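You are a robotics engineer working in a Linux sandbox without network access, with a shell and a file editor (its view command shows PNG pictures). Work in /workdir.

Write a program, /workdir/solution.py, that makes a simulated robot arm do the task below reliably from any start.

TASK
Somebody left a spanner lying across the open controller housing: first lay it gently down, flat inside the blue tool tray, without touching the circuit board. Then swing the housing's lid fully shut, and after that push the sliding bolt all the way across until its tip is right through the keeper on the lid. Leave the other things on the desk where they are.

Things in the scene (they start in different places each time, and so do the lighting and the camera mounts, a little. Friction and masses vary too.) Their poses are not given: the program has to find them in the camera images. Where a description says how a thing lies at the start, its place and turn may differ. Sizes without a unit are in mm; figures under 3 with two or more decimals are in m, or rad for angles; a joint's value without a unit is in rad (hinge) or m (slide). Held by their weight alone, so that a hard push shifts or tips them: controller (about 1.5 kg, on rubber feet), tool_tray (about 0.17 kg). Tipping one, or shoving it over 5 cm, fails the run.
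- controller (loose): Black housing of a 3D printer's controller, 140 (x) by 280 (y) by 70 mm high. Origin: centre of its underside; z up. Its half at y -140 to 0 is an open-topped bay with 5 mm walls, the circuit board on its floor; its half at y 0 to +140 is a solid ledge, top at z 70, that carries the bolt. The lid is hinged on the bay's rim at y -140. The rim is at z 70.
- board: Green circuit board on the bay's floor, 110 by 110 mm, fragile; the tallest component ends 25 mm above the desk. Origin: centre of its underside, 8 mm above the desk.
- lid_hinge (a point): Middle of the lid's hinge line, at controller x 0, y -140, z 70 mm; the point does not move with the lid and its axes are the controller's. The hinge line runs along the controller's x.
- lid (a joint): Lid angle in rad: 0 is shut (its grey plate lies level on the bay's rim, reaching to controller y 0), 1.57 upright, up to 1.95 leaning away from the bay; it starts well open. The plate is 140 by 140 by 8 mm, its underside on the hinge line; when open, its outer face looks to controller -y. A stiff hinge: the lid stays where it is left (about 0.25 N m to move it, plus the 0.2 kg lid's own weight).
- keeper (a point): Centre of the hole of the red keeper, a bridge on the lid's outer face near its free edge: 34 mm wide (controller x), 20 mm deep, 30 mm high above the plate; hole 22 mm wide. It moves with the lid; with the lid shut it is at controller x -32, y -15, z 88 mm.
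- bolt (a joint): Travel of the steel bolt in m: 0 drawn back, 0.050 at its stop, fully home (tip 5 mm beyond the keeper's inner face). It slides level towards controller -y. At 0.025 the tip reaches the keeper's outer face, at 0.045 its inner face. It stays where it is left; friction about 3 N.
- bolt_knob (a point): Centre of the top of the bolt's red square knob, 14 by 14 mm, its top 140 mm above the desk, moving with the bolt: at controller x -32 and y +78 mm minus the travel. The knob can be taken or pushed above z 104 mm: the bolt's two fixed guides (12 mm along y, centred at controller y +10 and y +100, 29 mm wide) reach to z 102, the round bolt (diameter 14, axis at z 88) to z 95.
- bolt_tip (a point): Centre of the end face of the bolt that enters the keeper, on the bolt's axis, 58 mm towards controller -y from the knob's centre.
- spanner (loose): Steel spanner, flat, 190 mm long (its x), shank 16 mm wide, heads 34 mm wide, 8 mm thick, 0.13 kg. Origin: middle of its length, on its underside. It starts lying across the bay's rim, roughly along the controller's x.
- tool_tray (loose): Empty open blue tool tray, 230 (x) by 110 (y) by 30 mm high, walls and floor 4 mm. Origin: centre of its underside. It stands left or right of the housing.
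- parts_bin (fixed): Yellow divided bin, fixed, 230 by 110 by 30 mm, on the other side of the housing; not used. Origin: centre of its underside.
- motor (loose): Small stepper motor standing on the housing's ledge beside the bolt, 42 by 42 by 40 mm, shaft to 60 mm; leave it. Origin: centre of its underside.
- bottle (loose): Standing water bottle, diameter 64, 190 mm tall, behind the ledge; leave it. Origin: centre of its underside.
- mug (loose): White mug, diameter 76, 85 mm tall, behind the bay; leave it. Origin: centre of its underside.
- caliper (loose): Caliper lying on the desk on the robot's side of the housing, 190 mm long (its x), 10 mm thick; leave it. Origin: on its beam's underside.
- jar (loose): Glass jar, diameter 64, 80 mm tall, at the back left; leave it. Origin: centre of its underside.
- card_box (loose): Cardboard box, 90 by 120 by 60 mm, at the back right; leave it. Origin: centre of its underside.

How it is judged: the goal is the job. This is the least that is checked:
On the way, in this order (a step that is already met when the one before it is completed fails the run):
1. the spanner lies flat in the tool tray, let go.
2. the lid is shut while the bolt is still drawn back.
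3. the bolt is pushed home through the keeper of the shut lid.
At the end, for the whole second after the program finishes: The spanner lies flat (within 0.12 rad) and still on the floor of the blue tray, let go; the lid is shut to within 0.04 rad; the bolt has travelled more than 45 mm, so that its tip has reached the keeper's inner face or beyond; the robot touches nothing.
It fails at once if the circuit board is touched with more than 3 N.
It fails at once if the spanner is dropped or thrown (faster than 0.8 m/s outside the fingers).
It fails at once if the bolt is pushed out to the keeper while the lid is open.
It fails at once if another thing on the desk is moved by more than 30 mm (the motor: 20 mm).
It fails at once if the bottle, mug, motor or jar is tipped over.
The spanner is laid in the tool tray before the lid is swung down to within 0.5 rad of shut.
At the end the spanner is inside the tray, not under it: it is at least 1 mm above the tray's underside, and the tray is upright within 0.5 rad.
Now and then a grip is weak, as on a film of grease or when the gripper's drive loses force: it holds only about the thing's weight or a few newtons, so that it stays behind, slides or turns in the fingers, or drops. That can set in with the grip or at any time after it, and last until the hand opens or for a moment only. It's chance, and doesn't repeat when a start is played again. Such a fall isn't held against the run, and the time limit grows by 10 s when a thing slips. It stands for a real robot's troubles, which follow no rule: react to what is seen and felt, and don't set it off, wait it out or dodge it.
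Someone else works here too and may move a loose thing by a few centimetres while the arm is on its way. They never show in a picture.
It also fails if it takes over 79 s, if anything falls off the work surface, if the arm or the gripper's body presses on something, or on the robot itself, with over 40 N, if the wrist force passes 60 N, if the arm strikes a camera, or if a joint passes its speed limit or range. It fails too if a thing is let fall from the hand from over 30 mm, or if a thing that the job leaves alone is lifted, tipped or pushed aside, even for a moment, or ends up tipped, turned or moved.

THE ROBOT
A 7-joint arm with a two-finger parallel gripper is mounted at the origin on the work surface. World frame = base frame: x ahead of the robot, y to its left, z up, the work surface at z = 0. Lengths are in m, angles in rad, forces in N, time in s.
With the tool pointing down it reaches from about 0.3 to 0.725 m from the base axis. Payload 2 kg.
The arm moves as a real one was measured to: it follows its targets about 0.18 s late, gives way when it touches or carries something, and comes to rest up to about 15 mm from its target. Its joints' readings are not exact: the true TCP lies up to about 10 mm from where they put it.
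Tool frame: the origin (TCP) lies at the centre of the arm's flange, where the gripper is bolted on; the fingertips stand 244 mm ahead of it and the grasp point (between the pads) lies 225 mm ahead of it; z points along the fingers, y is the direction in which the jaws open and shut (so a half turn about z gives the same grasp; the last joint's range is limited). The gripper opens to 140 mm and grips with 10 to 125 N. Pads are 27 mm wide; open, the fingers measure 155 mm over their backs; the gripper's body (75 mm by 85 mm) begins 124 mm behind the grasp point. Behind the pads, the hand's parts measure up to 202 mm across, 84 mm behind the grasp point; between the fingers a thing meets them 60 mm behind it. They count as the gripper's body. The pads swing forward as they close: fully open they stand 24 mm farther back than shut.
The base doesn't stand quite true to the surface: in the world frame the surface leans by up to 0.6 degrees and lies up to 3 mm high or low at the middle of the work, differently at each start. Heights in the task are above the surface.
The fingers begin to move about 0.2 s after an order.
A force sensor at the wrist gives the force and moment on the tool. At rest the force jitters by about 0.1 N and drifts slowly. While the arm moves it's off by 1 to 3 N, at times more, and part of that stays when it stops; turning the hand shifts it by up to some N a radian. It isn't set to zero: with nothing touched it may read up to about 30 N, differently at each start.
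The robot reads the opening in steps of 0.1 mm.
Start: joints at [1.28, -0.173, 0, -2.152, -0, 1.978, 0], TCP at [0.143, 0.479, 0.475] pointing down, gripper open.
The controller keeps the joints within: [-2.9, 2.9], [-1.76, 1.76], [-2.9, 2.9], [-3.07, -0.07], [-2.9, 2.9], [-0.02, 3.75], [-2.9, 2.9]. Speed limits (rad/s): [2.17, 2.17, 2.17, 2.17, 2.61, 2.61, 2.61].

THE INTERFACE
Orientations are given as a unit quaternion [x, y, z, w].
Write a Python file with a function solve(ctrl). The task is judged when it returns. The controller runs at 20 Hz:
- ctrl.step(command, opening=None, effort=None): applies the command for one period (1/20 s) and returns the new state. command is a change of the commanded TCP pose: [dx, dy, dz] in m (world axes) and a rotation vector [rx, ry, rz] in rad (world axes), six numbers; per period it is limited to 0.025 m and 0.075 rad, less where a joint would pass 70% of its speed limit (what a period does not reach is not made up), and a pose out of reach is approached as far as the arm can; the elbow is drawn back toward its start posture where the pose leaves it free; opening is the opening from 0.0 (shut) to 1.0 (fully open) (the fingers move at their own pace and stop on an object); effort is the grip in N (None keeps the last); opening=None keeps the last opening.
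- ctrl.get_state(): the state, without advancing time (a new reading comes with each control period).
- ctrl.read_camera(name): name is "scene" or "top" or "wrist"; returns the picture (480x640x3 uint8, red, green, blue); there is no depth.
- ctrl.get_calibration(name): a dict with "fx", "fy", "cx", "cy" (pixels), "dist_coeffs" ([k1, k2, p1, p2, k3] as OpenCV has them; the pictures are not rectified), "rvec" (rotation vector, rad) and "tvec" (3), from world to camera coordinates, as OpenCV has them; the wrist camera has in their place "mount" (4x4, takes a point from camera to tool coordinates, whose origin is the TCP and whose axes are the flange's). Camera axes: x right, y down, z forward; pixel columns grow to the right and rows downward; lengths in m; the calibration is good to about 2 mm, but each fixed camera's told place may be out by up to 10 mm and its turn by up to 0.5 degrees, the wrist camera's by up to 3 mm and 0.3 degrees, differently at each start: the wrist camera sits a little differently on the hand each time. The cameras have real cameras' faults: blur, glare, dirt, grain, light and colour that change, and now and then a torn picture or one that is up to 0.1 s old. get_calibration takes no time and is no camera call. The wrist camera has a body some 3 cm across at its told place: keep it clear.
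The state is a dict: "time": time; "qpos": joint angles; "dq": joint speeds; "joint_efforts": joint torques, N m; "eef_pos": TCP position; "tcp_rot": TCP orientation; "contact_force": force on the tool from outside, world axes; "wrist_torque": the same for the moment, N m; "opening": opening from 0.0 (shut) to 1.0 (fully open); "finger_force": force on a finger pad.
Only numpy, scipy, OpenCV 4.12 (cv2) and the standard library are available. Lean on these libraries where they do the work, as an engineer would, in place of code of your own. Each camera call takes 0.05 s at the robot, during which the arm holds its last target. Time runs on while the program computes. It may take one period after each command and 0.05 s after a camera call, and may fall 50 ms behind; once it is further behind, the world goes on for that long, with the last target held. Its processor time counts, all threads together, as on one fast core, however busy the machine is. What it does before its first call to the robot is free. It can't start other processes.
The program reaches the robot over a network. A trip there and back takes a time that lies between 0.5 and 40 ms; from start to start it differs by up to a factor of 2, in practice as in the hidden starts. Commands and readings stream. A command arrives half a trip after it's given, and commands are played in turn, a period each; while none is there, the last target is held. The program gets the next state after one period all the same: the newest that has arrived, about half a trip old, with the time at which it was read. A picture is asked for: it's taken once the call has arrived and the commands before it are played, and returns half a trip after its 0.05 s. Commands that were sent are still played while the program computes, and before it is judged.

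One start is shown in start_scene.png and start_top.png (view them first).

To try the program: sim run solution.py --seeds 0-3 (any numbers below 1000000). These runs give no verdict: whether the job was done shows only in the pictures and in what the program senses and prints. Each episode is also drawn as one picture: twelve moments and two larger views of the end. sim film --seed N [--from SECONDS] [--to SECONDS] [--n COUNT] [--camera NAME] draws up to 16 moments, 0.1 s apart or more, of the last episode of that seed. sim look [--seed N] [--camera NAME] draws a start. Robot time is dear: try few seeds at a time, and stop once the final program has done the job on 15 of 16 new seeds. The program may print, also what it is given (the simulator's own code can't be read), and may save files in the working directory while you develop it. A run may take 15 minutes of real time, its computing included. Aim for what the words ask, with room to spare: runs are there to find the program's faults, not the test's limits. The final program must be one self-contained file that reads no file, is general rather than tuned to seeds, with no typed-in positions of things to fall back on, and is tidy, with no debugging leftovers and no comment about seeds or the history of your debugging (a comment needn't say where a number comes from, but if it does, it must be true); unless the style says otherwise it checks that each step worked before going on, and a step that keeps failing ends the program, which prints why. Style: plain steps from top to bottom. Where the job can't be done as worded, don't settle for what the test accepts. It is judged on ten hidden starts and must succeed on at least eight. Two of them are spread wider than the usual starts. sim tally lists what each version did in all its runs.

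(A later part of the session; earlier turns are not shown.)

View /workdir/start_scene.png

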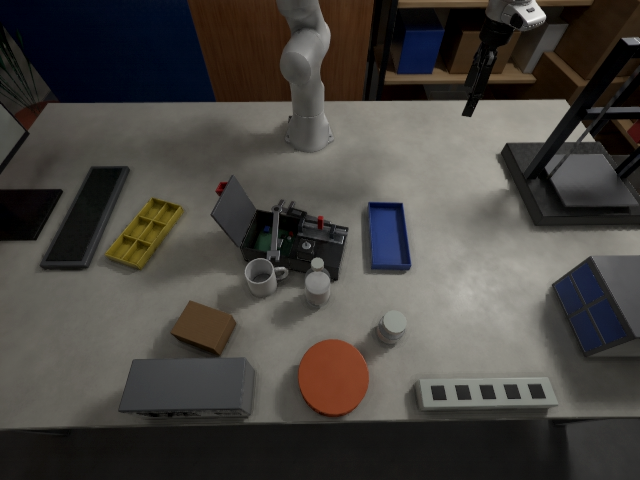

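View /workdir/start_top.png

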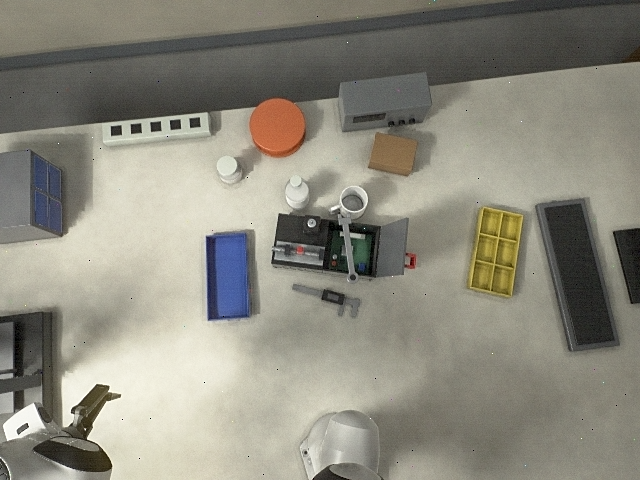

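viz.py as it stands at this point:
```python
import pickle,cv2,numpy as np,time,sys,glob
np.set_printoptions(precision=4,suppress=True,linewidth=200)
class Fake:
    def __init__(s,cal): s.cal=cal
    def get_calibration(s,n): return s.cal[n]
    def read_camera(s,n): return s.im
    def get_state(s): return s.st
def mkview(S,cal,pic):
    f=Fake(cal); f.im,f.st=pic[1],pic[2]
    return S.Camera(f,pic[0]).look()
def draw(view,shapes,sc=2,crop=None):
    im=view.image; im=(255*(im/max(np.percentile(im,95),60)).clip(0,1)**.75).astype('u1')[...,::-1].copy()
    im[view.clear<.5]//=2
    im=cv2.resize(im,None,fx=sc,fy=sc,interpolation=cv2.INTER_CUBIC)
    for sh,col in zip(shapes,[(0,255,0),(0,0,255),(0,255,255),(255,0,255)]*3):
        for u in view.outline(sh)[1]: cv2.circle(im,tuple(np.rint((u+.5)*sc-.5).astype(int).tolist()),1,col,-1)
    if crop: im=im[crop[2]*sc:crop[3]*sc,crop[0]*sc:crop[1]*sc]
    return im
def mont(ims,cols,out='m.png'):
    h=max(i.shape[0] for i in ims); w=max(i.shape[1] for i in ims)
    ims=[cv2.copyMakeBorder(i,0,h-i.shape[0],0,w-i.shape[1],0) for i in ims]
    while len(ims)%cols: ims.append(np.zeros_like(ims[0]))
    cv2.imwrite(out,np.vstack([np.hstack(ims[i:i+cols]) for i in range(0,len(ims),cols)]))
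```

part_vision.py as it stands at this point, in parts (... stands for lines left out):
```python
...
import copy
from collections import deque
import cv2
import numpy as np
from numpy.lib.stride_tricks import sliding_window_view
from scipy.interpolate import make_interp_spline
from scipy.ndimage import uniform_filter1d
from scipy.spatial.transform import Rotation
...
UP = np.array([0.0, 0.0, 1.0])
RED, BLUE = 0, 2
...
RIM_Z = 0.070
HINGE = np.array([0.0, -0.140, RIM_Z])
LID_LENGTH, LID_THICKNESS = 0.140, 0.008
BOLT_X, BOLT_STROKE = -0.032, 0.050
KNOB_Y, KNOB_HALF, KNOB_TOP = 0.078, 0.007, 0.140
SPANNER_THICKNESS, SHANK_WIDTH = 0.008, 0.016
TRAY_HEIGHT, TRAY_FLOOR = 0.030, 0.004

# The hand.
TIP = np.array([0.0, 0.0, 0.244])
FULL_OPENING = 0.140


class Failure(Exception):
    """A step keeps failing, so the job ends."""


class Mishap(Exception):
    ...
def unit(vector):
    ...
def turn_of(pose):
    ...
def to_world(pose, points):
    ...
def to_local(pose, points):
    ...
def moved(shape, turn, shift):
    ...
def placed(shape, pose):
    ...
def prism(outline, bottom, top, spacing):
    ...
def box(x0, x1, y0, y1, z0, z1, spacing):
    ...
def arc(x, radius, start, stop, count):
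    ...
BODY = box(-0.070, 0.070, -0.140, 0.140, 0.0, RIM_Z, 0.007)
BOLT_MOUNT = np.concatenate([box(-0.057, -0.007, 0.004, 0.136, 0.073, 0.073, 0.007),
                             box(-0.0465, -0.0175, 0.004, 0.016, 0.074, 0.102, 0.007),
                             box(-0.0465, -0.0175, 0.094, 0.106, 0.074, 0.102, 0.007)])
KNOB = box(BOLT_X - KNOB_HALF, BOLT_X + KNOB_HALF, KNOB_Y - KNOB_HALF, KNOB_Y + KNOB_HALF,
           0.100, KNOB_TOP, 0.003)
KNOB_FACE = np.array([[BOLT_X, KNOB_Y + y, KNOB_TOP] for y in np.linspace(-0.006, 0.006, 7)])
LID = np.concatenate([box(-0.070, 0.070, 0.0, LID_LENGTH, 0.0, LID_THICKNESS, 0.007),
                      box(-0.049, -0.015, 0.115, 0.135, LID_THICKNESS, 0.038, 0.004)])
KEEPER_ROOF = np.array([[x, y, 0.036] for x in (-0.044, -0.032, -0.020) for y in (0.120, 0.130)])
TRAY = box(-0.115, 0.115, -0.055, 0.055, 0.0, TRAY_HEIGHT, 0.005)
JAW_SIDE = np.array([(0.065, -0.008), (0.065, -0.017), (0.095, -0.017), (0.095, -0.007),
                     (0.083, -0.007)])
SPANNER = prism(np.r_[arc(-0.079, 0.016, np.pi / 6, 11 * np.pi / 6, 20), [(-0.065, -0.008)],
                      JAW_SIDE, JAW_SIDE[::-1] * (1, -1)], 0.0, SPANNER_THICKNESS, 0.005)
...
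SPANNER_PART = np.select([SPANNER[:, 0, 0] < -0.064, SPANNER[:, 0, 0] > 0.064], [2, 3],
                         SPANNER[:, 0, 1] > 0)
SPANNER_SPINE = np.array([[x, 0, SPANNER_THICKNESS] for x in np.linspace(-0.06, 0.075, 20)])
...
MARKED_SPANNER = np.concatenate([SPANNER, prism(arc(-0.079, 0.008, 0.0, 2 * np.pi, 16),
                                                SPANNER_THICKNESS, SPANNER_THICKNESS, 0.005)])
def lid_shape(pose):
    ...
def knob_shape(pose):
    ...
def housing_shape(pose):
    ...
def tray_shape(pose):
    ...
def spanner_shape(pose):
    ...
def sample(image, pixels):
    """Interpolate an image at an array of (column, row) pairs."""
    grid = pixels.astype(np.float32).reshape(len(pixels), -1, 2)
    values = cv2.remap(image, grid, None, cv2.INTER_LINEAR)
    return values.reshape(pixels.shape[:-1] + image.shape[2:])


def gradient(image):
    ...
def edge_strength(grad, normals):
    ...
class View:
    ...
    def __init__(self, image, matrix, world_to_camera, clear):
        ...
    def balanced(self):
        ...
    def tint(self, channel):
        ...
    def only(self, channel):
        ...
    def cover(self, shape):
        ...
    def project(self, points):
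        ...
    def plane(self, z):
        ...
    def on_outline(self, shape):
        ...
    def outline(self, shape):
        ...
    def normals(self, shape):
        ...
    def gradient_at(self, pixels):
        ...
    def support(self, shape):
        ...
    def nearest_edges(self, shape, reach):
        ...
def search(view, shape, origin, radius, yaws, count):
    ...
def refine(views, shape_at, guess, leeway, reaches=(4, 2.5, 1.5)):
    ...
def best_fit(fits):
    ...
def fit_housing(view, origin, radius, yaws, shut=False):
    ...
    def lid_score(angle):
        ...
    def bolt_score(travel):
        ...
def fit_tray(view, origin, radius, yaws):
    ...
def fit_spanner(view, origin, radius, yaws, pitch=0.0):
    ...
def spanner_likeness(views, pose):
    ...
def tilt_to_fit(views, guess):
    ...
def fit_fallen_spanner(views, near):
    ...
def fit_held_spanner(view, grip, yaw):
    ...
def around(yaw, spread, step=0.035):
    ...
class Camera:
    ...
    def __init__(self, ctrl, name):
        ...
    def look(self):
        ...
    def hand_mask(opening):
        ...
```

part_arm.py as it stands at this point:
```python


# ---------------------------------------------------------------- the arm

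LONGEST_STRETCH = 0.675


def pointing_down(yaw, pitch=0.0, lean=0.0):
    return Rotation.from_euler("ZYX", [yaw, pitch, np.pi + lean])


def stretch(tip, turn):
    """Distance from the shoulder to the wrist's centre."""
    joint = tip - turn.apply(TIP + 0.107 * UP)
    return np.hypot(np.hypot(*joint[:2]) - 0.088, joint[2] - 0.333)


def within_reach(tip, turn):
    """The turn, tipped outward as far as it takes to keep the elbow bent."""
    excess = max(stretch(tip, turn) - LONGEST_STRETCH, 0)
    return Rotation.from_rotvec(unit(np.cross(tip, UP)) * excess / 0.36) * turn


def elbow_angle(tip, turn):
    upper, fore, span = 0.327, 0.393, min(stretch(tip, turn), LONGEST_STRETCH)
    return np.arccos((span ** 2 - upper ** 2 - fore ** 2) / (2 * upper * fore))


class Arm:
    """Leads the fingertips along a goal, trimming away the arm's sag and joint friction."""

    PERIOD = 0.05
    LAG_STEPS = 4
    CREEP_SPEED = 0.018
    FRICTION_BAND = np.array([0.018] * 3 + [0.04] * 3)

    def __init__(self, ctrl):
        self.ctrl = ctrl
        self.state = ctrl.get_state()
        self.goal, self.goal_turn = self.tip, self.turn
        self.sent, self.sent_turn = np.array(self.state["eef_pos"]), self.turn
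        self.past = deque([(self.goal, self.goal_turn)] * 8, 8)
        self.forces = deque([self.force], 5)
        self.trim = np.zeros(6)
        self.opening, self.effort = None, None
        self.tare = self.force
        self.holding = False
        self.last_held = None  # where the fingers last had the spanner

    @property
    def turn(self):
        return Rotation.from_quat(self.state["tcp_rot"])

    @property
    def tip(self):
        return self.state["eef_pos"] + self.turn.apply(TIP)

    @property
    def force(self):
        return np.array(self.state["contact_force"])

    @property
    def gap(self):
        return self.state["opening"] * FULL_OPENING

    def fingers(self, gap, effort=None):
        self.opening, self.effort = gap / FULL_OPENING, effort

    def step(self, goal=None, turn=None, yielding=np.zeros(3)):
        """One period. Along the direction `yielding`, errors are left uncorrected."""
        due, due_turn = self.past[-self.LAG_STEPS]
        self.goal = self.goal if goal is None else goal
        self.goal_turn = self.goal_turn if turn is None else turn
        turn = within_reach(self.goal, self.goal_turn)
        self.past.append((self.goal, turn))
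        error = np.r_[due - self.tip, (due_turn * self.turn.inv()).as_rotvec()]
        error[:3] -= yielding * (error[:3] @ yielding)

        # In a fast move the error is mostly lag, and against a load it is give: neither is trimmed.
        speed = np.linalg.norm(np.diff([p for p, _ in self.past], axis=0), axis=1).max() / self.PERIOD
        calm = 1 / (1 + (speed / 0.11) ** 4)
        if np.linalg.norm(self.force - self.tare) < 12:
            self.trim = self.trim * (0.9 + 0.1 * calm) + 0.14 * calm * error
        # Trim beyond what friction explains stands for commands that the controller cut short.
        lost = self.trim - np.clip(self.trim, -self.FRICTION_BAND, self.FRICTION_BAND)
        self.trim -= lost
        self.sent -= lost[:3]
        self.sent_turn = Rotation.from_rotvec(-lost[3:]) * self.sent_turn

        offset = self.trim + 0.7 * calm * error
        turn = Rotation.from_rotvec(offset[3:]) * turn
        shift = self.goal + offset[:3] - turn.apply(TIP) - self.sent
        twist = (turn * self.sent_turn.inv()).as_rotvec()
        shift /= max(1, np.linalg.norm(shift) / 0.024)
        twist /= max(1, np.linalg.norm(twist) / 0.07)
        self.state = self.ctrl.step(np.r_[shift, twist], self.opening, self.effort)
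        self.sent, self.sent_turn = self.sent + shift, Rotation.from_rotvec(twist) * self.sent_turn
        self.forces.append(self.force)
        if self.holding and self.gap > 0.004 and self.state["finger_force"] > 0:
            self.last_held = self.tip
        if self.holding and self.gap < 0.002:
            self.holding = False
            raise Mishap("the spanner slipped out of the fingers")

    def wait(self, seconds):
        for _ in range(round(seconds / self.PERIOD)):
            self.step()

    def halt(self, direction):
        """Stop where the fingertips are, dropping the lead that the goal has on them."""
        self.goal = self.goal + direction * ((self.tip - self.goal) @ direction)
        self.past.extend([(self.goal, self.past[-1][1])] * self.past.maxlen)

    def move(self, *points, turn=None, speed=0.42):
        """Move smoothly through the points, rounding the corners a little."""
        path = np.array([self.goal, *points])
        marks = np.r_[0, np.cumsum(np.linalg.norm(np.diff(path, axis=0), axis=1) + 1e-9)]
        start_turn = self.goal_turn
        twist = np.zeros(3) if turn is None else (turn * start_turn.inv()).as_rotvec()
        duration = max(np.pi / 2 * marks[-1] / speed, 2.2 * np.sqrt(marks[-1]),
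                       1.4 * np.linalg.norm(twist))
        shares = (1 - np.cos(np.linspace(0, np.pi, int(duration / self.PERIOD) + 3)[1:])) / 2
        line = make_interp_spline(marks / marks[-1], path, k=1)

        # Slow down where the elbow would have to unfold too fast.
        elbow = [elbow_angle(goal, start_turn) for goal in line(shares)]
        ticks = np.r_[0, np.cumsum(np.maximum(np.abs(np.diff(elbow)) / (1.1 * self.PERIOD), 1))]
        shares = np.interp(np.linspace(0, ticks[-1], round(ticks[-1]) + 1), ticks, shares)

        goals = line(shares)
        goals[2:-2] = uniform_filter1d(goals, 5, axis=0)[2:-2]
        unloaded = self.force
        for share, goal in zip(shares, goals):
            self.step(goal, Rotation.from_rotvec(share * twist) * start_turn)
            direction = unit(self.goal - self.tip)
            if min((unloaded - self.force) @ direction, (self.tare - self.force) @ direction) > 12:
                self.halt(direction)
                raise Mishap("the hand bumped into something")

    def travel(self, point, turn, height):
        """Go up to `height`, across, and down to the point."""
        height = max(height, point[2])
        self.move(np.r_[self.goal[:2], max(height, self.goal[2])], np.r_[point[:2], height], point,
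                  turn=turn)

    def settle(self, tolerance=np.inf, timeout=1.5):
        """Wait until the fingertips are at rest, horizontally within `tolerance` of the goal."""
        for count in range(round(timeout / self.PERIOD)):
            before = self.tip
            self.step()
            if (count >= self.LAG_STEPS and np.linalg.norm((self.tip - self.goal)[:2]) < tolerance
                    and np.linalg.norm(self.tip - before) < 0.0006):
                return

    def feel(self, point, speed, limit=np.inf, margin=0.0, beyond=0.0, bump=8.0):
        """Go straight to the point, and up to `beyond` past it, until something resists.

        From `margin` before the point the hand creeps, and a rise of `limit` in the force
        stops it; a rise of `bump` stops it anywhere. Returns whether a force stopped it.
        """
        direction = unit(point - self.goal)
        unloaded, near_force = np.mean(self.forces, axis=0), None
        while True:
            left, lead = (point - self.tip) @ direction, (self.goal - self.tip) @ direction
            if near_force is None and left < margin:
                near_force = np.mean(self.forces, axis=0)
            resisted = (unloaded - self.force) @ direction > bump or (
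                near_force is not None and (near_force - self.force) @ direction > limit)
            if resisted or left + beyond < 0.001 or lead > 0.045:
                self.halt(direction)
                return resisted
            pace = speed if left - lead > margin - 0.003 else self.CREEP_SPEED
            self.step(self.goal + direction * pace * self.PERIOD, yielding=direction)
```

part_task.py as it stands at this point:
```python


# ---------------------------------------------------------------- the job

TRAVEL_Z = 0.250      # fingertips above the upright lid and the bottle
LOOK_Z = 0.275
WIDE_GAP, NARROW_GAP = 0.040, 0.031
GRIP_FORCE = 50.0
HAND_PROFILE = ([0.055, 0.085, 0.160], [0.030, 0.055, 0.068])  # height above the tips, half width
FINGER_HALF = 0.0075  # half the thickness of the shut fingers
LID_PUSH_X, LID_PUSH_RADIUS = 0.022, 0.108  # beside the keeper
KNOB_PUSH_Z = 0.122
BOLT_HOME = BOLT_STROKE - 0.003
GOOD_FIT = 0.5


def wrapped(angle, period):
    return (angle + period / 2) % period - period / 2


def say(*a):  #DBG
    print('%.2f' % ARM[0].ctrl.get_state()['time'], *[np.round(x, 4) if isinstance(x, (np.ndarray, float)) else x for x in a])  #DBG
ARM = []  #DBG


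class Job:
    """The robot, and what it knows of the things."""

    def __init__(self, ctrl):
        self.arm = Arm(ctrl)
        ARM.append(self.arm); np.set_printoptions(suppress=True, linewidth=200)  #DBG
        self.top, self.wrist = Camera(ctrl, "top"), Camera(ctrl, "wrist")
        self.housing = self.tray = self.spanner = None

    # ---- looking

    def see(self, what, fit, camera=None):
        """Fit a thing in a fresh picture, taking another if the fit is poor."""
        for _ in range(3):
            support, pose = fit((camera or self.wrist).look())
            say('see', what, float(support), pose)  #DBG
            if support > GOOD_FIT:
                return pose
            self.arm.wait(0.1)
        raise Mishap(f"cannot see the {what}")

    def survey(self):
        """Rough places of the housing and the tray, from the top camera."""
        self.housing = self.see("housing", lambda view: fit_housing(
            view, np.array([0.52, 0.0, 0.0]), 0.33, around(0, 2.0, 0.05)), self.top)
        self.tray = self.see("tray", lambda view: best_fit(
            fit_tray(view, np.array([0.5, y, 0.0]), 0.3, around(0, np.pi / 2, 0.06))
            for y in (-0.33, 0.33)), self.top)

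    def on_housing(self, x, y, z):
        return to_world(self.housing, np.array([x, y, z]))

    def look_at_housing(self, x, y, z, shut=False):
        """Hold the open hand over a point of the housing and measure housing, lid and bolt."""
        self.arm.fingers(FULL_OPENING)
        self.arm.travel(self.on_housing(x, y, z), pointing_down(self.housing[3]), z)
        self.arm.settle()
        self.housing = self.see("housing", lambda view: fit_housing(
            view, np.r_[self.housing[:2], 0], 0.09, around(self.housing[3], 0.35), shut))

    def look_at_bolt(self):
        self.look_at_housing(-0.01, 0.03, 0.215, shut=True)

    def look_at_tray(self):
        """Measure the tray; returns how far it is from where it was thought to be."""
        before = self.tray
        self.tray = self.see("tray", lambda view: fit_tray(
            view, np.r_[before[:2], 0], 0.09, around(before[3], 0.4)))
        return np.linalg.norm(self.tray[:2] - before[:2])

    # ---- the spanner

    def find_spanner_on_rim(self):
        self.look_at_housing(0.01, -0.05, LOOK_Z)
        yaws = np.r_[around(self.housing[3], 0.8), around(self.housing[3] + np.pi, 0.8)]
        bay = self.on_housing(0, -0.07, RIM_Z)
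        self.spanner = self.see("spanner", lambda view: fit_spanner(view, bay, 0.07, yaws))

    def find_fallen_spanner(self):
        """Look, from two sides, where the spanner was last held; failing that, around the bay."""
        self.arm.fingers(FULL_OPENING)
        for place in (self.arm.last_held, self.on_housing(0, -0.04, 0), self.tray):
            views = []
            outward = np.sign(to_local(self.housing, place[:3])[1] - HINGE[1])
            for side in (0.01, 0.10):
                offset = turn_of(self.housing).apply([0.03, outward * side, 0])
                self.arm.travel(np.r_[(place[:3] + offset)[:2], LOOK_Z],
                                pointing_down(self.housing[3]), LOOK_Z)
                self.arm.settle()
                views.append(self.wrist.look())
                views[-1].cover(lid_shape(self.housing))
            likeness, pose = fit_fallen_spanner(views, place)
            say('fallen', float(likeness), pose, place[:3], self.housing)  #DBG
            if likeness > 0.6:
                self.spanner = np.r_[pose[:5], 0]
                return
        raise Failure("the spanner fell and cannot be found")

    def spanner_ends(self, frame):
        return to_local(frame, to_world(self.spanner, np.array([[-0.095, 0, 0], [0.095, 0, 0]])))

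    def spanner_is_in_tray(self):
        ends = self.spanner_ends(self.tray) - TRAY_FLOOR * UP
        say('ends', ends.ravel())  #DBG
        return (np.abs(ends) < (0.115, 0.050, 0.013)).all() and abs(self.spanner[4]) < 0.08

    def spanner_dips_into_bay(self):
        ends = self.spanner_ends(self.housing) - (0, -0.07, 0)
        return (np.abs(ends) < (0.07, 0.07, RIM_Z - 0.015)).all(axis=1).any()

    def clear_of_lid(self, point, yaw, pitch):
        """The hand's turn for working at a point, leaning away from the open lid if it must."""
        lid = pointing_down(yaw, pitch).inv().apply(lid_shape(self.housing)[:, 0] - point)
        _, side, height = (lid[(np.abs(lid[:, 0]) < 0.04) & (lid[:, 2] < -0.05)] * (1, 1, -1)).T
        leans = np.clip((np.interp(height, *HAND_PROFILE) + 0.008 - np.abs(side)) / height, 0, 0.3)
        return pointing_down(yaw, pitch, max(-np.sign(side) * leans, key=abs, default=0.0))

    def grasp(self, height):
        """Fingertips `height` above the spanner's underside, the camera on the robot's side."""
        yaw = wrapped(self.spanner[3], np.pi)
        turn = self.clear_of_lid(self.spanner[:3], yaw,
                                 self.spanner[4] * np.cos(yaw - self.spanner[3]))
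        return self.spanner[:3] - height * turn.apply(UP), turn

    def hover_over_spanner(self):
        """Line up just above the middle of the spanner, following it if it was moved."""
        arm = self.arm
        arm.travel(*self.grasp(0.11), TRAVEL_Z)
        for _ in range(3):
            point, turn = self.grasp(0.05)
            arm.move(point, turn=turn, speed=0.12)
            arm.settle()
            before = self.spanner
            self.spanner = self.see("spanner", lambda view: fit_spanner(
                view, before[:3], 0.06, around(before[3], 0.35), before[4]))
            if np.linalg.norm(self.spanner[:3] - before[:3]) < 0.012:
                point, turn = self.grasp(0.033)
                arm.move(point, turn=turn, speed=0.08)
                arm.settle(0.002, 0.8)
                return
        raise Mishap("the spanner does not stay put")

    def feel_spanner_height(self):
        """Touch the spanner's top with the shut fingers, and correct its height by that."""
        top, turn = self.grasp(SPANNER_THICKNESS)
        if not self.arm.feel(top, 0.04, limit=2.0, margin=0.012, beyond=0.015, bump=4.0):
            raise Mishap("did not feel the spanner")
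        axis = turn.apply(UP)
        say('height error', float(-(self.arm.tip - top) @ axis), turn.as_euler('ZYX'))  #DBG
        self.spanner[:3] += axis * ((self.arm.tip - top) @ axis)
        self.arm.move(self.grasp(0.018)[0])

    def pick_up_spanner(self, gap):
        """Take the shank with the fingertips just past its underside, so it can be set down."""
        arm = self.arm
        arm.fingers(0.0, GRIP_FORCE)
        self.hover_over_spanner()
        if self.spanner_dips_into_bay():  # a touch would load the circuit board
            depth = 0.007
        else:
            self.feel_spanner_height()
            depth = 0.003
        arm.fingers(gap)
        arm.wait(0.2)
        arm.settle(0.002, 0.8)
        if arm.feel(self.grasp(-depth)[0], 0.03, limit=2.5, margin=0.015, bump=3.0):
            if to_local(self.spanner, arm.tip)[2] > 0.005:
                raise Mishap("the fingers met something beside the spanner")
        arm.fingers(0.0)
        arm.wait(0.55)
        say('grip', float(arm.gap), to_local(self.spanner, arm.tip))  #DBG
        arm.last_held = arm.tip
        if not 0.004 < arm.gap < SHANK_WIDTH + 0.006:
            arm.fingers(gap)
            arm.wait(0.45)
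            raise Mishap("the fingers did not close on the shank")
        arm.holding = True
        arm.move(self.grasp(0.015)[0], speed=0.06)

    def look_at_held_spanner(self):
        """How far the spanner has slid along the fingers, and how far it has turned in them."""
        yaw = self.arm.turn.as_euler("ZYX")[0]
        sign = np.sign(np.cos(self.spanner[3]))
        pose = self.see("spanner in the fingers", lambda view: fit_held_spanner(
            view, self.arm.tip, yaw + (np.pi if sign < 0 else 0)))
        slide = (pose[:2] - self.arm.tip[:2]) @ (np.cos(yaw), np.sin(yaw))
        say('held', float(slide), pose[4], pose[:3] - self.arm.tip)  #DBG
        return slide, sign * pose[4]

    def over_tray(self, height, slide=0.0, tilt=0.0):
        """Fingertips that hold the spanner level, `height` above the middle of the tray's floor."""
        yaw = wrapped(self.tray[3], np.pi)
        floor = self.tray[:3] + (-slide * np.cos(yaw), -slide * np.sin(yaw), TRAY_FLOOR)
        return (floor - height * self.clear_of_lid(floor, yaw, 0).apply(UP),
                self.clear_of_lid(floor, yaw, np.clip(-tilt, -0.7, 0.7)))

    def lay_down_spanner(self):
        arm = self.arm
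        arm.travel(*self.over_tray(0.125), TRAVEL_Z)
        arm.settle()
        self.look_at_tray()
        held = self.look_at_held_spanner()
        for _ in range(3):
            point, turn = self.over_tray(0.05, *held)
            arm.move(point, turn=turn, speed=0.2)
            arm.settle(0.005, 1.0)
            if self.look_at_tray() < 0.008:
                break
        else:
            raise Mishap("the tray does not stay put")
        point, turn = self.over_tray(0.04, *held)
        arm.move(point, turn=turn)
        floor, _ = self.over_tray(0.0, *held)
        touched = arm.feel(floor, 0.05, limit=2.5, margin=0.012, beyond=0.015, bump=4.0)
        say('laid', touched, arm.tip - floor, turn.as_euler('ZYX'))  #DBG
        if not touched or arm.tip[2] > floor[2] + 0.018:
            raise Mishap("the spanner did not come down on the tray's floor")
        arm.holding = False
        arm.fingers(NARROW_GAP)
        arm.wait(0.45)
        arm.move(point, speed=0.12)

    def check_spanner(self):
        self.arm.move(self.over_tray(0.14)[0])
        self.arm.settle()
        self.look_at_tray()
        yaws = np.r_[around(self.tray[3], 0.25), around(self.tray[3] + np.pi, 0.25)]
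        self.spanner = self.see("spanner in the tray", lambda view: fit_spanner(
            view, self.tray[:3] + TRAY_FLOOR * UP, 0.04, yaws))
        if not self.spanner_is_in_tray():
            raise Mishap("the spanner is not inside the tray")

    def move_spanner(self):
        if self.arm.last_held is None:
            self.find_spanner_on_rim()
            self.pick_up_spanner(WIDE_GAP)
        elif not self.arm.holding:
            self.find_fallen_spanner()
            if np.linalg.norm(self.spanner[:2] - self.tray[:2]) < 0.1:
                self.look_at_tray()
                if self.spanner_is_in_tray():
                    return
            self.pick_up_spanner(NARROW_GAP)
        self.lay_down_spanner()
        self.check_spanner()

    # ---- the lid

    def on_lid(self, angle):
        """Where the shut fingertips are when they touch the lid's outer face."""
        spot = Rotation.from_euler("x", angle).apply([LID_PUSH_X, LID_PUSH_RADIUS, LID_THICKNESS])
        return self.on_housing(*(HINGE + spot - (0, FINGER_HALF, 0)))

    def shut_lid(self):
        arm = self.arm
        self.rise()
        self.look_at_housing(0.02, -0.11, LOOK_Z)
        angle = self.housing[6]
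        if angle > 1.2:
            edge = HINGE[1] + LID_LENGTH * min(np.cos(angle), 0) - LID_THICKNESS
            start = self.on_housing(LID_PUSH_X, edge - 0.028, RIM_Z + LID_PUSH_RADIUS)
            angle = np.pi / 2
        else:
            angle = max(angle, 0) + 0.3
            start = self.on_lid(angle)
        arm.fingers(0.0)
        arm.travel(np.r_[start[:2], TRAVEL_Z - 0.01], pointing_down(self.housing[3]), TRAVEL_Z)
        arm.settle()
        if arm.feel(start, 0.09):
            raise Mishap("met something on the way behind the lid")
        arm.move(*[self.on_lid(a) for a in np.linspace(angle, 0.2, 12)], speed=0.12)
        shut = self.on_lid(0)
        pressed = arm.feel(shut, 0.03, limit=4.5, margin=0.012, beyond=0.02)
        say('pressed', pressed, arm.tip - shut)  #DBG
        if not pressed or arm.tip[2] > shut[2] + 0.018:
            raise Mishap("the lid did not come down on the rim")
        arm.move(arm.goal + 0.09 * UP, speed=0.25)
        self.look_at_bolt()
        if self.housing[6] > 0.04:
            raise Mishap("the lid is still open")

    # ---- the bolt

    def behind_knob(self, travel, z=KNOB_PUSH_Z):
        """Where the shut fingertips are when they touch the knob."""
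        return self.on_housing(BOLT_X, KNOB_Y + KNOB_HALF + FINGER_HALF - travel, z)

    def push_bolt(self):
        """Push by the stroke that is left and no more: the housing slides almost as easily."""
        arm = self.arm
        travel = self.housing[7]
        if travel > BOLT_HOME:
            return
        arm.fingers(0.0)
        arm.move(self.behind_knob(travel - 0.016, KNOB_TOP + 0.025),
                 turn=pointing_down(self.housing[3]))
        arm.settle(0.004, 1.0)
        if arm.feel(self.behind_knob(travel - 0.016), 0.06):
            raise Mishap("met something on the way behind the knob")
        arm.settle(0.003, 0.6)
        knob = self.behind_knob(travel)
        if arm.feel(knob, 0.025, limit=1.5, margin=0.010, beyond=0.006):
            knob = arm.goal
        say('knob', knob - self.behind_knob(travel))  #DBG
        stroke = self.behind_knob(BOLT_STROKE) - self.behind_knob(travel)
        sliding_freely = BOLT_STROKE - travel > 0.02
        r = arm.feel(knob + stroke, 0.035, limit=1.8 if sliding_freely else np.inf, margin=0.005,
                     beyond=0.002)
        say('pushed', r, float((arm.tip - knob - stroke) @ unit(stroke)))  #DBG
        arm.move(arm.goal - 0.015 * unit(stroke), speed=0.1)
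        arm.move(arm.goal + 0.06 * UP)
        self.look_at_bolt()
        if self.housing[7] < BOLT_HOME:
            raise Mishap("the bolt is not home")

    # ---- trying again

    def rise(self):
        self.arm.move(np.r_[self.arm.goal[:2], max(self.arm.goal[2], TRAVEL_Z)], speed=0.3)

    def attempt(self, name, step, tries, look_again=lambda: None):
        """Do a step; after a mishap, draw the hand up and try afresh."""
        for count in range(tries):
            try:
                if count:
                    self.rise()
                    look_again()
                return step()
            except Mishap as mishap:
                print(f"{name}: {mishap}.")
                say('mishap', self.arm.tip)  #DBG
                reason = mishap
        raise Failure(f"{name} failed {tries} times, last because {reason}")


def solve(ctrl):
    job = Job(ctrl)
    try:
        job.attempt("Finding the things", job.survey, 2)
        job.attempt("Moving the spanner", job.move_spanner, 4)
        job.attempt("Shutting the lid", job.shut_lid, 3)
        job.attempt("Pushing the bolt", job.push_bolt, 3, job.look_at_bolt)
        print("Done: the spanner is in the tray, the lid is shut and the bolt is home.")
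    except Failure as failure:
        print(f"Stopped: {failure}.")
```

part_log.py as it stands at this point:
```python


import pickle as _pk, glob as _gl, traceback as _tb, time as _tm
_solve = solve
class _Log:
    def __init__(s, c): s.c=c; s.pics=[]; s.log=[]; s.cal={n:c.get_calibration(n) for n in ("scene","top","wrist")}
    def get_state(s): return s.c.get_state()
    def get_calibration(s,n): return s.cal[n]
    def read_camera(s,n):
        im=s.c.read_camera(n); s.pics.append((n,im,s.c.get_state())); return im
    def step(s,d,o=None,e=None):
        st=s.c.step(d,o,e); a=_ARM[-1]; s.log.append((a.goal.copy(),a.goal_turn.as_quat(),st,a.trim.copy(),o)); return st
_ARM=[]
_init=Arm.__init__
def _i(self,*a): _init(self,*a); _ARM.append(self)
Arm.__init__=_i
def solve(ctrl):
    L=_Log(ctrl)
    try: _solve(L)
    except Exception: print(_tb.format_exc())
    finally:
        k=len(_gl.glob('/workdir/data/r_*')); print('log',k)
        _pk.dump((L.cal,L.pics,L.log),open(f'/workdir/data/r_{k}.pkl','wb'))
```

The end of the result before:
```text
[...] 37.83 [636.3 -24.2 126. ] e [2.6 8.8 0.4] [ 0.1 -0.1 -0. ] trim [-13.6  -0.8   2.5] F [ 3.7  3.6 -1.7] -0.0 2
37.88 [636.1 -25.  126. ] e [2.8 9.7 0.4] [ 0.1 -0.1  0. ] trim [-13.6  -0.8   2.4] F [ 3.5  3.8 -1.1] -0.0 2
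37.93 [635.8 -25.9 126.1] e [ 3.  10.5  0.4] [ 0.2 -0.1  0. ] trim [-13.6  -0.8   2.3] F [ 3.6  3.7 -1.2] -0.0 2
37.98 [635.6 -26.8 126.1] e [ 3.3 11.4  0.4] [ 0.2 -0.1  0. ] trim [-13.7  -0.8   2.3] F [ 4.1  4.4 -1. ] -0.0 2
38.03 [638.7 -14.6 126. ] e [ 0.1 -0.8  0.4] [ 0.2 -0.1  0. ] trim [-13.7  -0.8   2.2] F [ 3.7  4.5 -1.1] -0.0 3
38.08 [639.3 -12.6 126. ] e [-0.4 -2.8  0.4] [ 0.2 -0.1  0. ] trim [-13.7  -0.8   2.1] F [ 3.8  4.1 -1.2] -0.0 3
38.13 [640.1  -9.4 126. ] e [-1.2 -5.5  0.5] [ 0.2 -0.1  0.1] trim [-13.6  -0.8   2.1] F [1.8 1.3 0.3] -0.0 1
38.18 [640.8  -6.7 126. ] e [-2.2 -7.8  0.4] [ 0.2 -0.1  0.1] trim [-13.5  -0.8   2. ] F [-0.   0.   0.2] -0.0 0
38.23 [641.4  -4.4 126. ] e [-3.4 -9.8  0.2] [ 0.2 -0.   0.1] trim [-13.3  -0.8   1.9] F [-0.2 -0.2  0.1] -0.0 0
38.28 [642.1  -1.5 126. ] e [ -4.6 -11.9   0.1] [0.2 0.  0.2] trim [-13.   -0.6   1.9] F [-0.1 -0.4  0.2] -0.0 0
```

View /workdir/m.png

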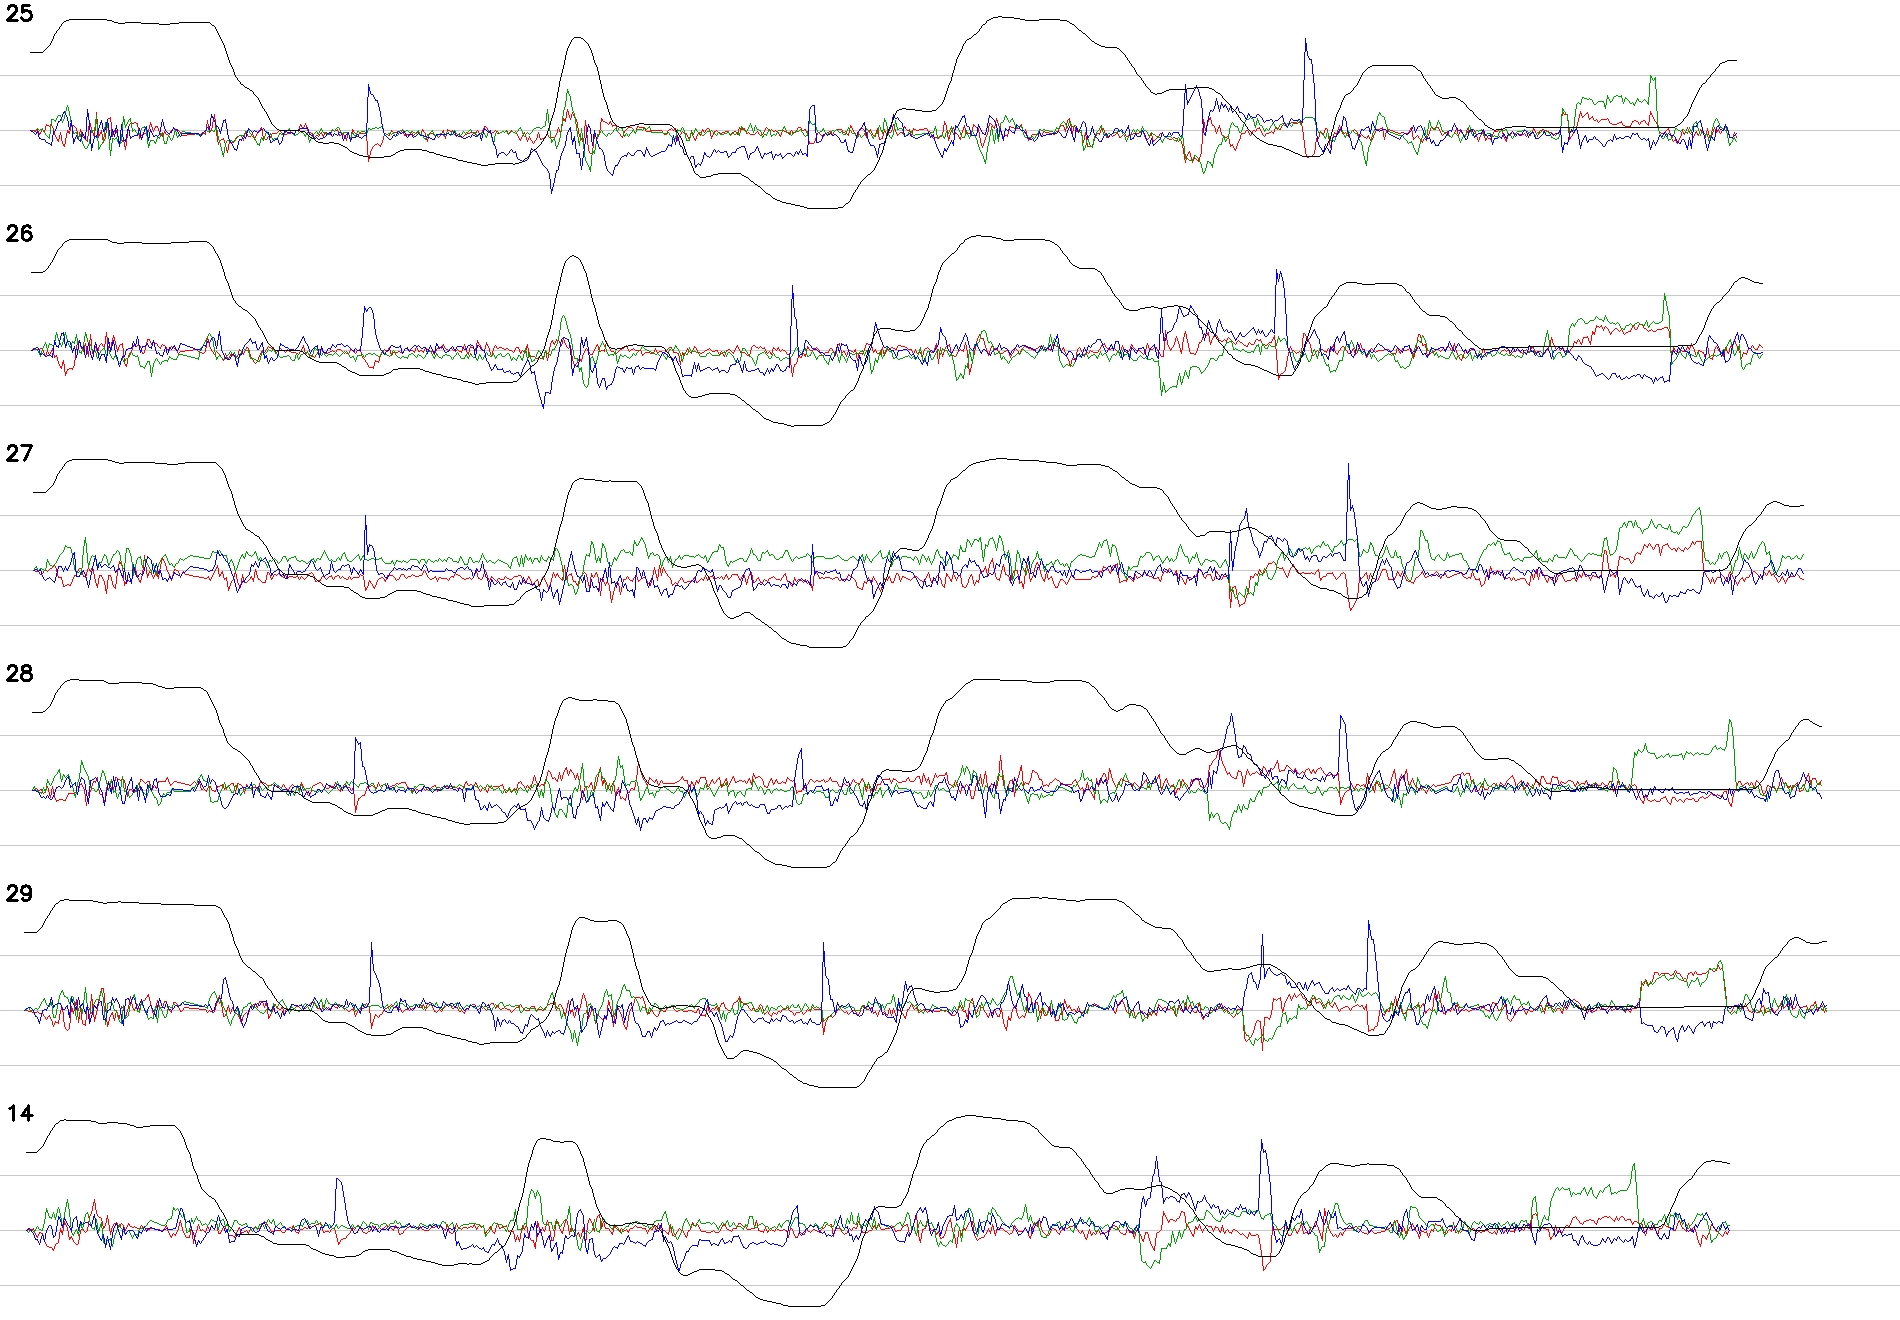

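```bash
cd /workdir; python3 - <<'E'
s=open('part_vision.py').read()
s=s.replace('''    grid = pixels.astype(np.float32).reshape(len(pixels), -1, 2)
''','''    if not len(pixels):
        return np.zeros(pixels.shape[:-1] + image.shape[2:])
    grid = pixels.astype(np.float32).reshape(len(pixels), -1, 2)
''')
open('part_vision.py','w').write(s)
s=open('part_arm.py').read()
a=s.index('        if self.holding and self.gap > 0.004'); b=s.index('    def wait(')
s=s[:a]+'''        if self.holding:
            self.watch_grip()

    def watch_grip(self):
        """The spanner is gone if the fingers have met, or have pressed on nothing for a while."""
        pressing = self.state["finger_force"] > 0
        self.slack_steps = 0 if pressing else self.slack_steps + 1
        if self.gap < 0.002 or self.slack_steps > 8:
            self.holding, self.slack_steps = False, 0
            self.fingers(WIDE_GAP)
            self.wait(0.35)
            raise Mishap("the spanner slipped out of the fingers")
        if pressing:
            self.last_held = self.tip

'''+s[b:]
s=s.replace("        self.holding = False\n        self.last_held","        self.holding, self.slack_steps = False, 0\n        self.last_held")
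s=s.replace("def travel(self, point, turn, height):","def travel(self, point, turn, height, speed=0.42):").replace("                  turn=turn)\n\n    def settle","                  turn=turn, speed=speed)\n\n    def settle")
s=s.replace("2.2 * np.sqrt(marks[-1])","2.4 * np.sqrt(marks[-1])")
open('part_arm.py','w').write(s)
s=open('part_task.py').read()
s=s.replace("arm.travel(*self.over_tray(0.125), TRAVEL_Z)","arm.travel(*self.over_tray(0.125), TRAVEL_Z, speed=0.3)")
s=s.replace("WIDE_GAP, NARROW_GAP = 0.040, 0.031\n","")
open('part_task.py','w').write(s)
s=open('part_vision.py').read()
s=s.replace("FULL_OPENING = 0.140\n","FULL_OPENING, WIDE_GAP, NARROW_GAP = 0.140, 0.040, 0.031\n")
open('part_vision.py','w').write(s)
E
cat > t8.py <<'E'
from viz import *
import part_vision as S
from scipy.spatial.transform import Rotation as Rot
from scipy.spatial import cKDTree
for k in map(int,sys.argv[1:]):
    cal,pics,log=pickle.load(open(f'data/r_{k}.pkl','rb'))
    s,h=S.fit_housing(mkview(S,cal,pics[0]),np.array([.52,0,0]),.33,S.around(0,2,.05))
    s,h=S.fit_housing(mkview(S,cal,pics[2]),np.r_[h[:2],0],.09,S.around(h[3],.35))
    T=cKDTree(S.lid_shape(h)[:,0]); d=[]
    for l in log:
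        st=l[2]
        if st['finger_force']>30:
            R=Rot.from_quat(st['tcp_rot']); P=R.apply(S.SPANNER[:,0]*(1,1,-1)+(0,0,.243))+st['eef_pos']; d.append((T.query(P)[0].min(),P[:,2].min()))
    print(k,'min spanner-lid clearance, z',np.array(min(d)))
E
python3 t8.py 8 10 14 18 25 26
cat > part_fault.py <<'E'

_F = dict(tray=0, lid=0, bolt=0, grasp=0)
_lt = Job.look_at_tray
def lt(self):
    r = _lt(self)
    if 'tray' in FAULTS and self.arm.holding and self.arm.tip[2] < .08 and not _F['tray']:
        _F['tray'] = 1; self.tray[0] += .028; say('FAULT tray')
    return r
Job.look_at_tray = lt
_mv = Arm.move
def mv(self, *p, **k):
    if 'lid' in FAULTS and len(p) == 12 and not _F['lid']:
        _F['lid'] = 1; _mv(self, *p[:7], **k); raise Mishap('FAULT lid')
    return _mv(self, *p, **k)
Arm.move = mv
_fl = Arm.feel
def fl(self, point, speed, *a, **k):
    if 'bolt' in FAULTS and speed == .035 and not _F['bolt']:
        _F['bolt'] = 1; point = point - .009 * unit(point - self.goal); say('FAULT bolt')
    return _fl(self, point, speed, *a, **k)
Arm.feel = fl
_pu = Job.pick_up_spanner
def pu(self, gap):
    if 'turn' in FAULTS and not _F['grasp']:
        _F['grasp'] = 1; g = self.grasp
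        self.grasp = lambda h: (g(h)[0], g(h)[1] * Rotation.from_euler('y', .4 if h < .02 and h != SPANNER_THICKNESS else 0))
        f = self.feel_spanner_height
        def f2(): f(); self.arm.move(self.grasp(.019)[0] + .006*UP, turn=self.grasp(0)[1])
        self.feel_spanner_height = f2
        try: return _pu(self, gap)
        finally: del self.grasp, self.feel_spanner_height
    return _pu(self, gap)
Job.pick_up_spanner = pu
E
cat > fault.sh <<'E'
(cat part_vision.py part_arm.py part_task.py; echo "FAULTS='$2'"; cat part_fault.py part_log.py) > fault.py
sim run fault.py --seeds $1 2>&1 | grep -v "see tray\|^. run"
E
sh fault.sh 46 "tray lid bolt"; sh fault.sh 24 "turn"
```

```text
8 min spanner-lid clearance, z [0.0462 0.2483]
10 min spanner-lid clearance, z [0.0388 0.0738]
14 min spanner-lid clearance, z [0.0428 0.2497]
18 min spanner-lid clearance, z [0.044  0.2509]
25 min spanner-lid clearance, z [0.0412 0.2496]
26 min spanner-lid clearance, z [0.0445 0.2554]
seed 46: ran (60.56 s, 1.39 s of it while the program computed)
  peaks (forces smoothed over 0.04 s; joint_speed as a share of its limit): {'wrist_N': 7.98, 'joint_speed': 0.34}
  printed:
    0.33 see housing 0.7334 [ 0.4795 -0.0372 -0.0048 -0.2034 -0.0002  0.0003  1.848   0.0065]
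    4.01 see housing 0.8001 [ 0.4817 -0.0479 -0.0003 -0.2062 -0.0112 -0.0053  1.9025  0.0037]
    4.13 see spanner 0.7538 [ 0.4572 -0.1062  0.0704 -0.4662  0.      0.    ]
    6.15 see spanner 0.8809 [ 0.4583 -0.099   0.0705 -0.4495  0.      0.    ]
    7.95 height error 0.0034 [-0.4495  0.      3.1416]
    10.85 grip 0.0127 [ 0.0016  0.0003 -0.0015]
    14.62 see spanner in the fingers 0.9429 [ 0.5301 -0.3318  0.1262  0.1184  0.      0.    ]
    14.62 held -0.0008 0.0 [-0.001   0.0011  0.0003]
    16.04 FAULT tray
    17.14 laid True [0.0006 0.0017 0.0213] [0.109  0.     3.1416]
    Moving the spanner: the spanner did not come down on the tray's floor.
    17.14 mishap [ 0.5575 -0.3337  0.0308]
    20.22 see spanner in the fingers 0.964 [ 0.5548 -0.3338  0.1341  0.1201  0.      0.    ]
    20.22 held -0.0012 0.0 [-0.0013  0.0009 -0.    ]
    23.08 laid True [-0.0001 -0.0002  0.0006] [0.1082 0.     3.1416]
    25.37 see spanner in the tray 0.9495 [ 0.5261 -0.34    0.0102  0.1042  0.      0.    ]
    25.37 ends [-0.0947 -0.0015  0.0002  0.0953 -0.0014  0.0002]
    28.13 see housing 0.8052 [ 0.4789 -0.0476 -0.004  -0.2077 -0.0061 -0.0085  1.8973  0.0068]
    Shutting the lid: FAULT lid.
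    32.68 mishap [ 0.4832 -0.132   0.1563]
    34.76 see housing 0.6946 [ 0.477  -0.0517  0.0027 -0.2046 -0.0017  0.      0.7194  0.0047]
    38.91 pressed True [0.0007 0.0006 0.0011]
    41.43 see housing 0.7966 [ 0.4823 -0.0436 -0.0005 -0.2025 -0.0088 -0.0079  0.0009  0.0066]
    45.03 knob [ 0.0009  0.0043 -0.    ]
    45.03 FAULT bolt
    47.33 pushed False -0.008
    49.91 see housing 0.7936 [ 0.4826 -0.0438  0.0004 -0.2031 -0.0087 -0.006  -0.011   0.0427]
    Pushing the bolt: the bolt is not home.
    49.91 mishap [ 0.4782 -0.0093  0.2134]
    51.48 see housing 0.7751 [ 0.483  -0.0438  0.     -0.2034 -0.0093 -0.0041 -0.013   0.0426]
    54.78 knob [ 0.0008  0.0037 -0.0001]
    56.58 pushed False 0.0014
    59.20 see housing 0.7924 [ 0.4809 -0.0481  0.0004 -0.196  -0.0079 -0.0072 -0.0075  0.0481]
    Done: the spanner is in the tray, the lid is shut and the bolt is home.
    log 30
seed 46 drawn, picture: /workdir/pics/film_34_46.png
seed 24: ran (41.51 s, 1.4 s of it while the program computed)
  peaks (forces smoothed over 0.04 s; joint_speed as a share of its limit): {'wrist_N': 7.39, 'joint_speed': 0.62}; upsets: ['tool_tray was moved 35 mm at 5.7 s']
  printed:
    0.39 see housing 0.6683 [ 0.5238 -0.0676 -0.0044  0.1421  0.0012  0.0012  1.6667  0.0148]
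    4.35 see housing 0.8053 [ 0.5344 -0.0973  0.0005  0.1373 -0.007  -0.0048  1.6973  0.0102]
    4.47 see spanner 0.7065 [ 0.531  -0.1595  0.0711 -0.1381  0.      0.    ]
    6.53 see spanner 0.673 [ 0.5317 -0.1525  0.0712 -0.1245  0.      0.    ]
    8.28 height error 0.0026 [-0.1245  0.      3.1416]
    12.18 grip 0.0129 [ 0.0023  0.0003 -0.0023]
    15.93 see spanner in the fingers 0.8737 [ 0.4025 -0.3112  0.1292 -0.1725  0.35    0.    ]
    15.93 held 0.0034 0.35 [ 0.003  -0.0027  0.0001]
    18.70 laid True [-0.0015  0.0024  0.0076] [-0.1586 -0.35    3.1416]
    21.02 see spanner in the tray 0.9468 [ 0.3684 -0.3482  0.003  -0.135   0.      0.    ]
    21.02 ends [-0.1005 -0.0041  0.0001  0.0895  0.0005  0.0001]
    23.89 see housing 0.859 [ 0.5335 -0.0974 -0.0036  0.1362 -0.0057 -0.0095  1.7008  0.0116]
    29.64 pressed True [-0.0004 -0.0011  0.0072]
    32.01 see housing 0.7699 [ 0.5361 -0.0953  0.0024  0.1377 -0.0077 -0.0073 -0.0167  0.0119]
    35.31 knob [-0.0009  0.0062 -0.0003]
    37.76 pushed True -0.0006
    40.16 see housing 0.7762 [ 0.5358 -0.095   0.003   0.1393 -0.0041 -0.0078 -0.013   0.0485]
    Done: the spanner is in the tray, the lid is shut and the bolt is home.
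    log 31
seed 24 drawn, picture: /workdir/pics/film_35_24.png
```

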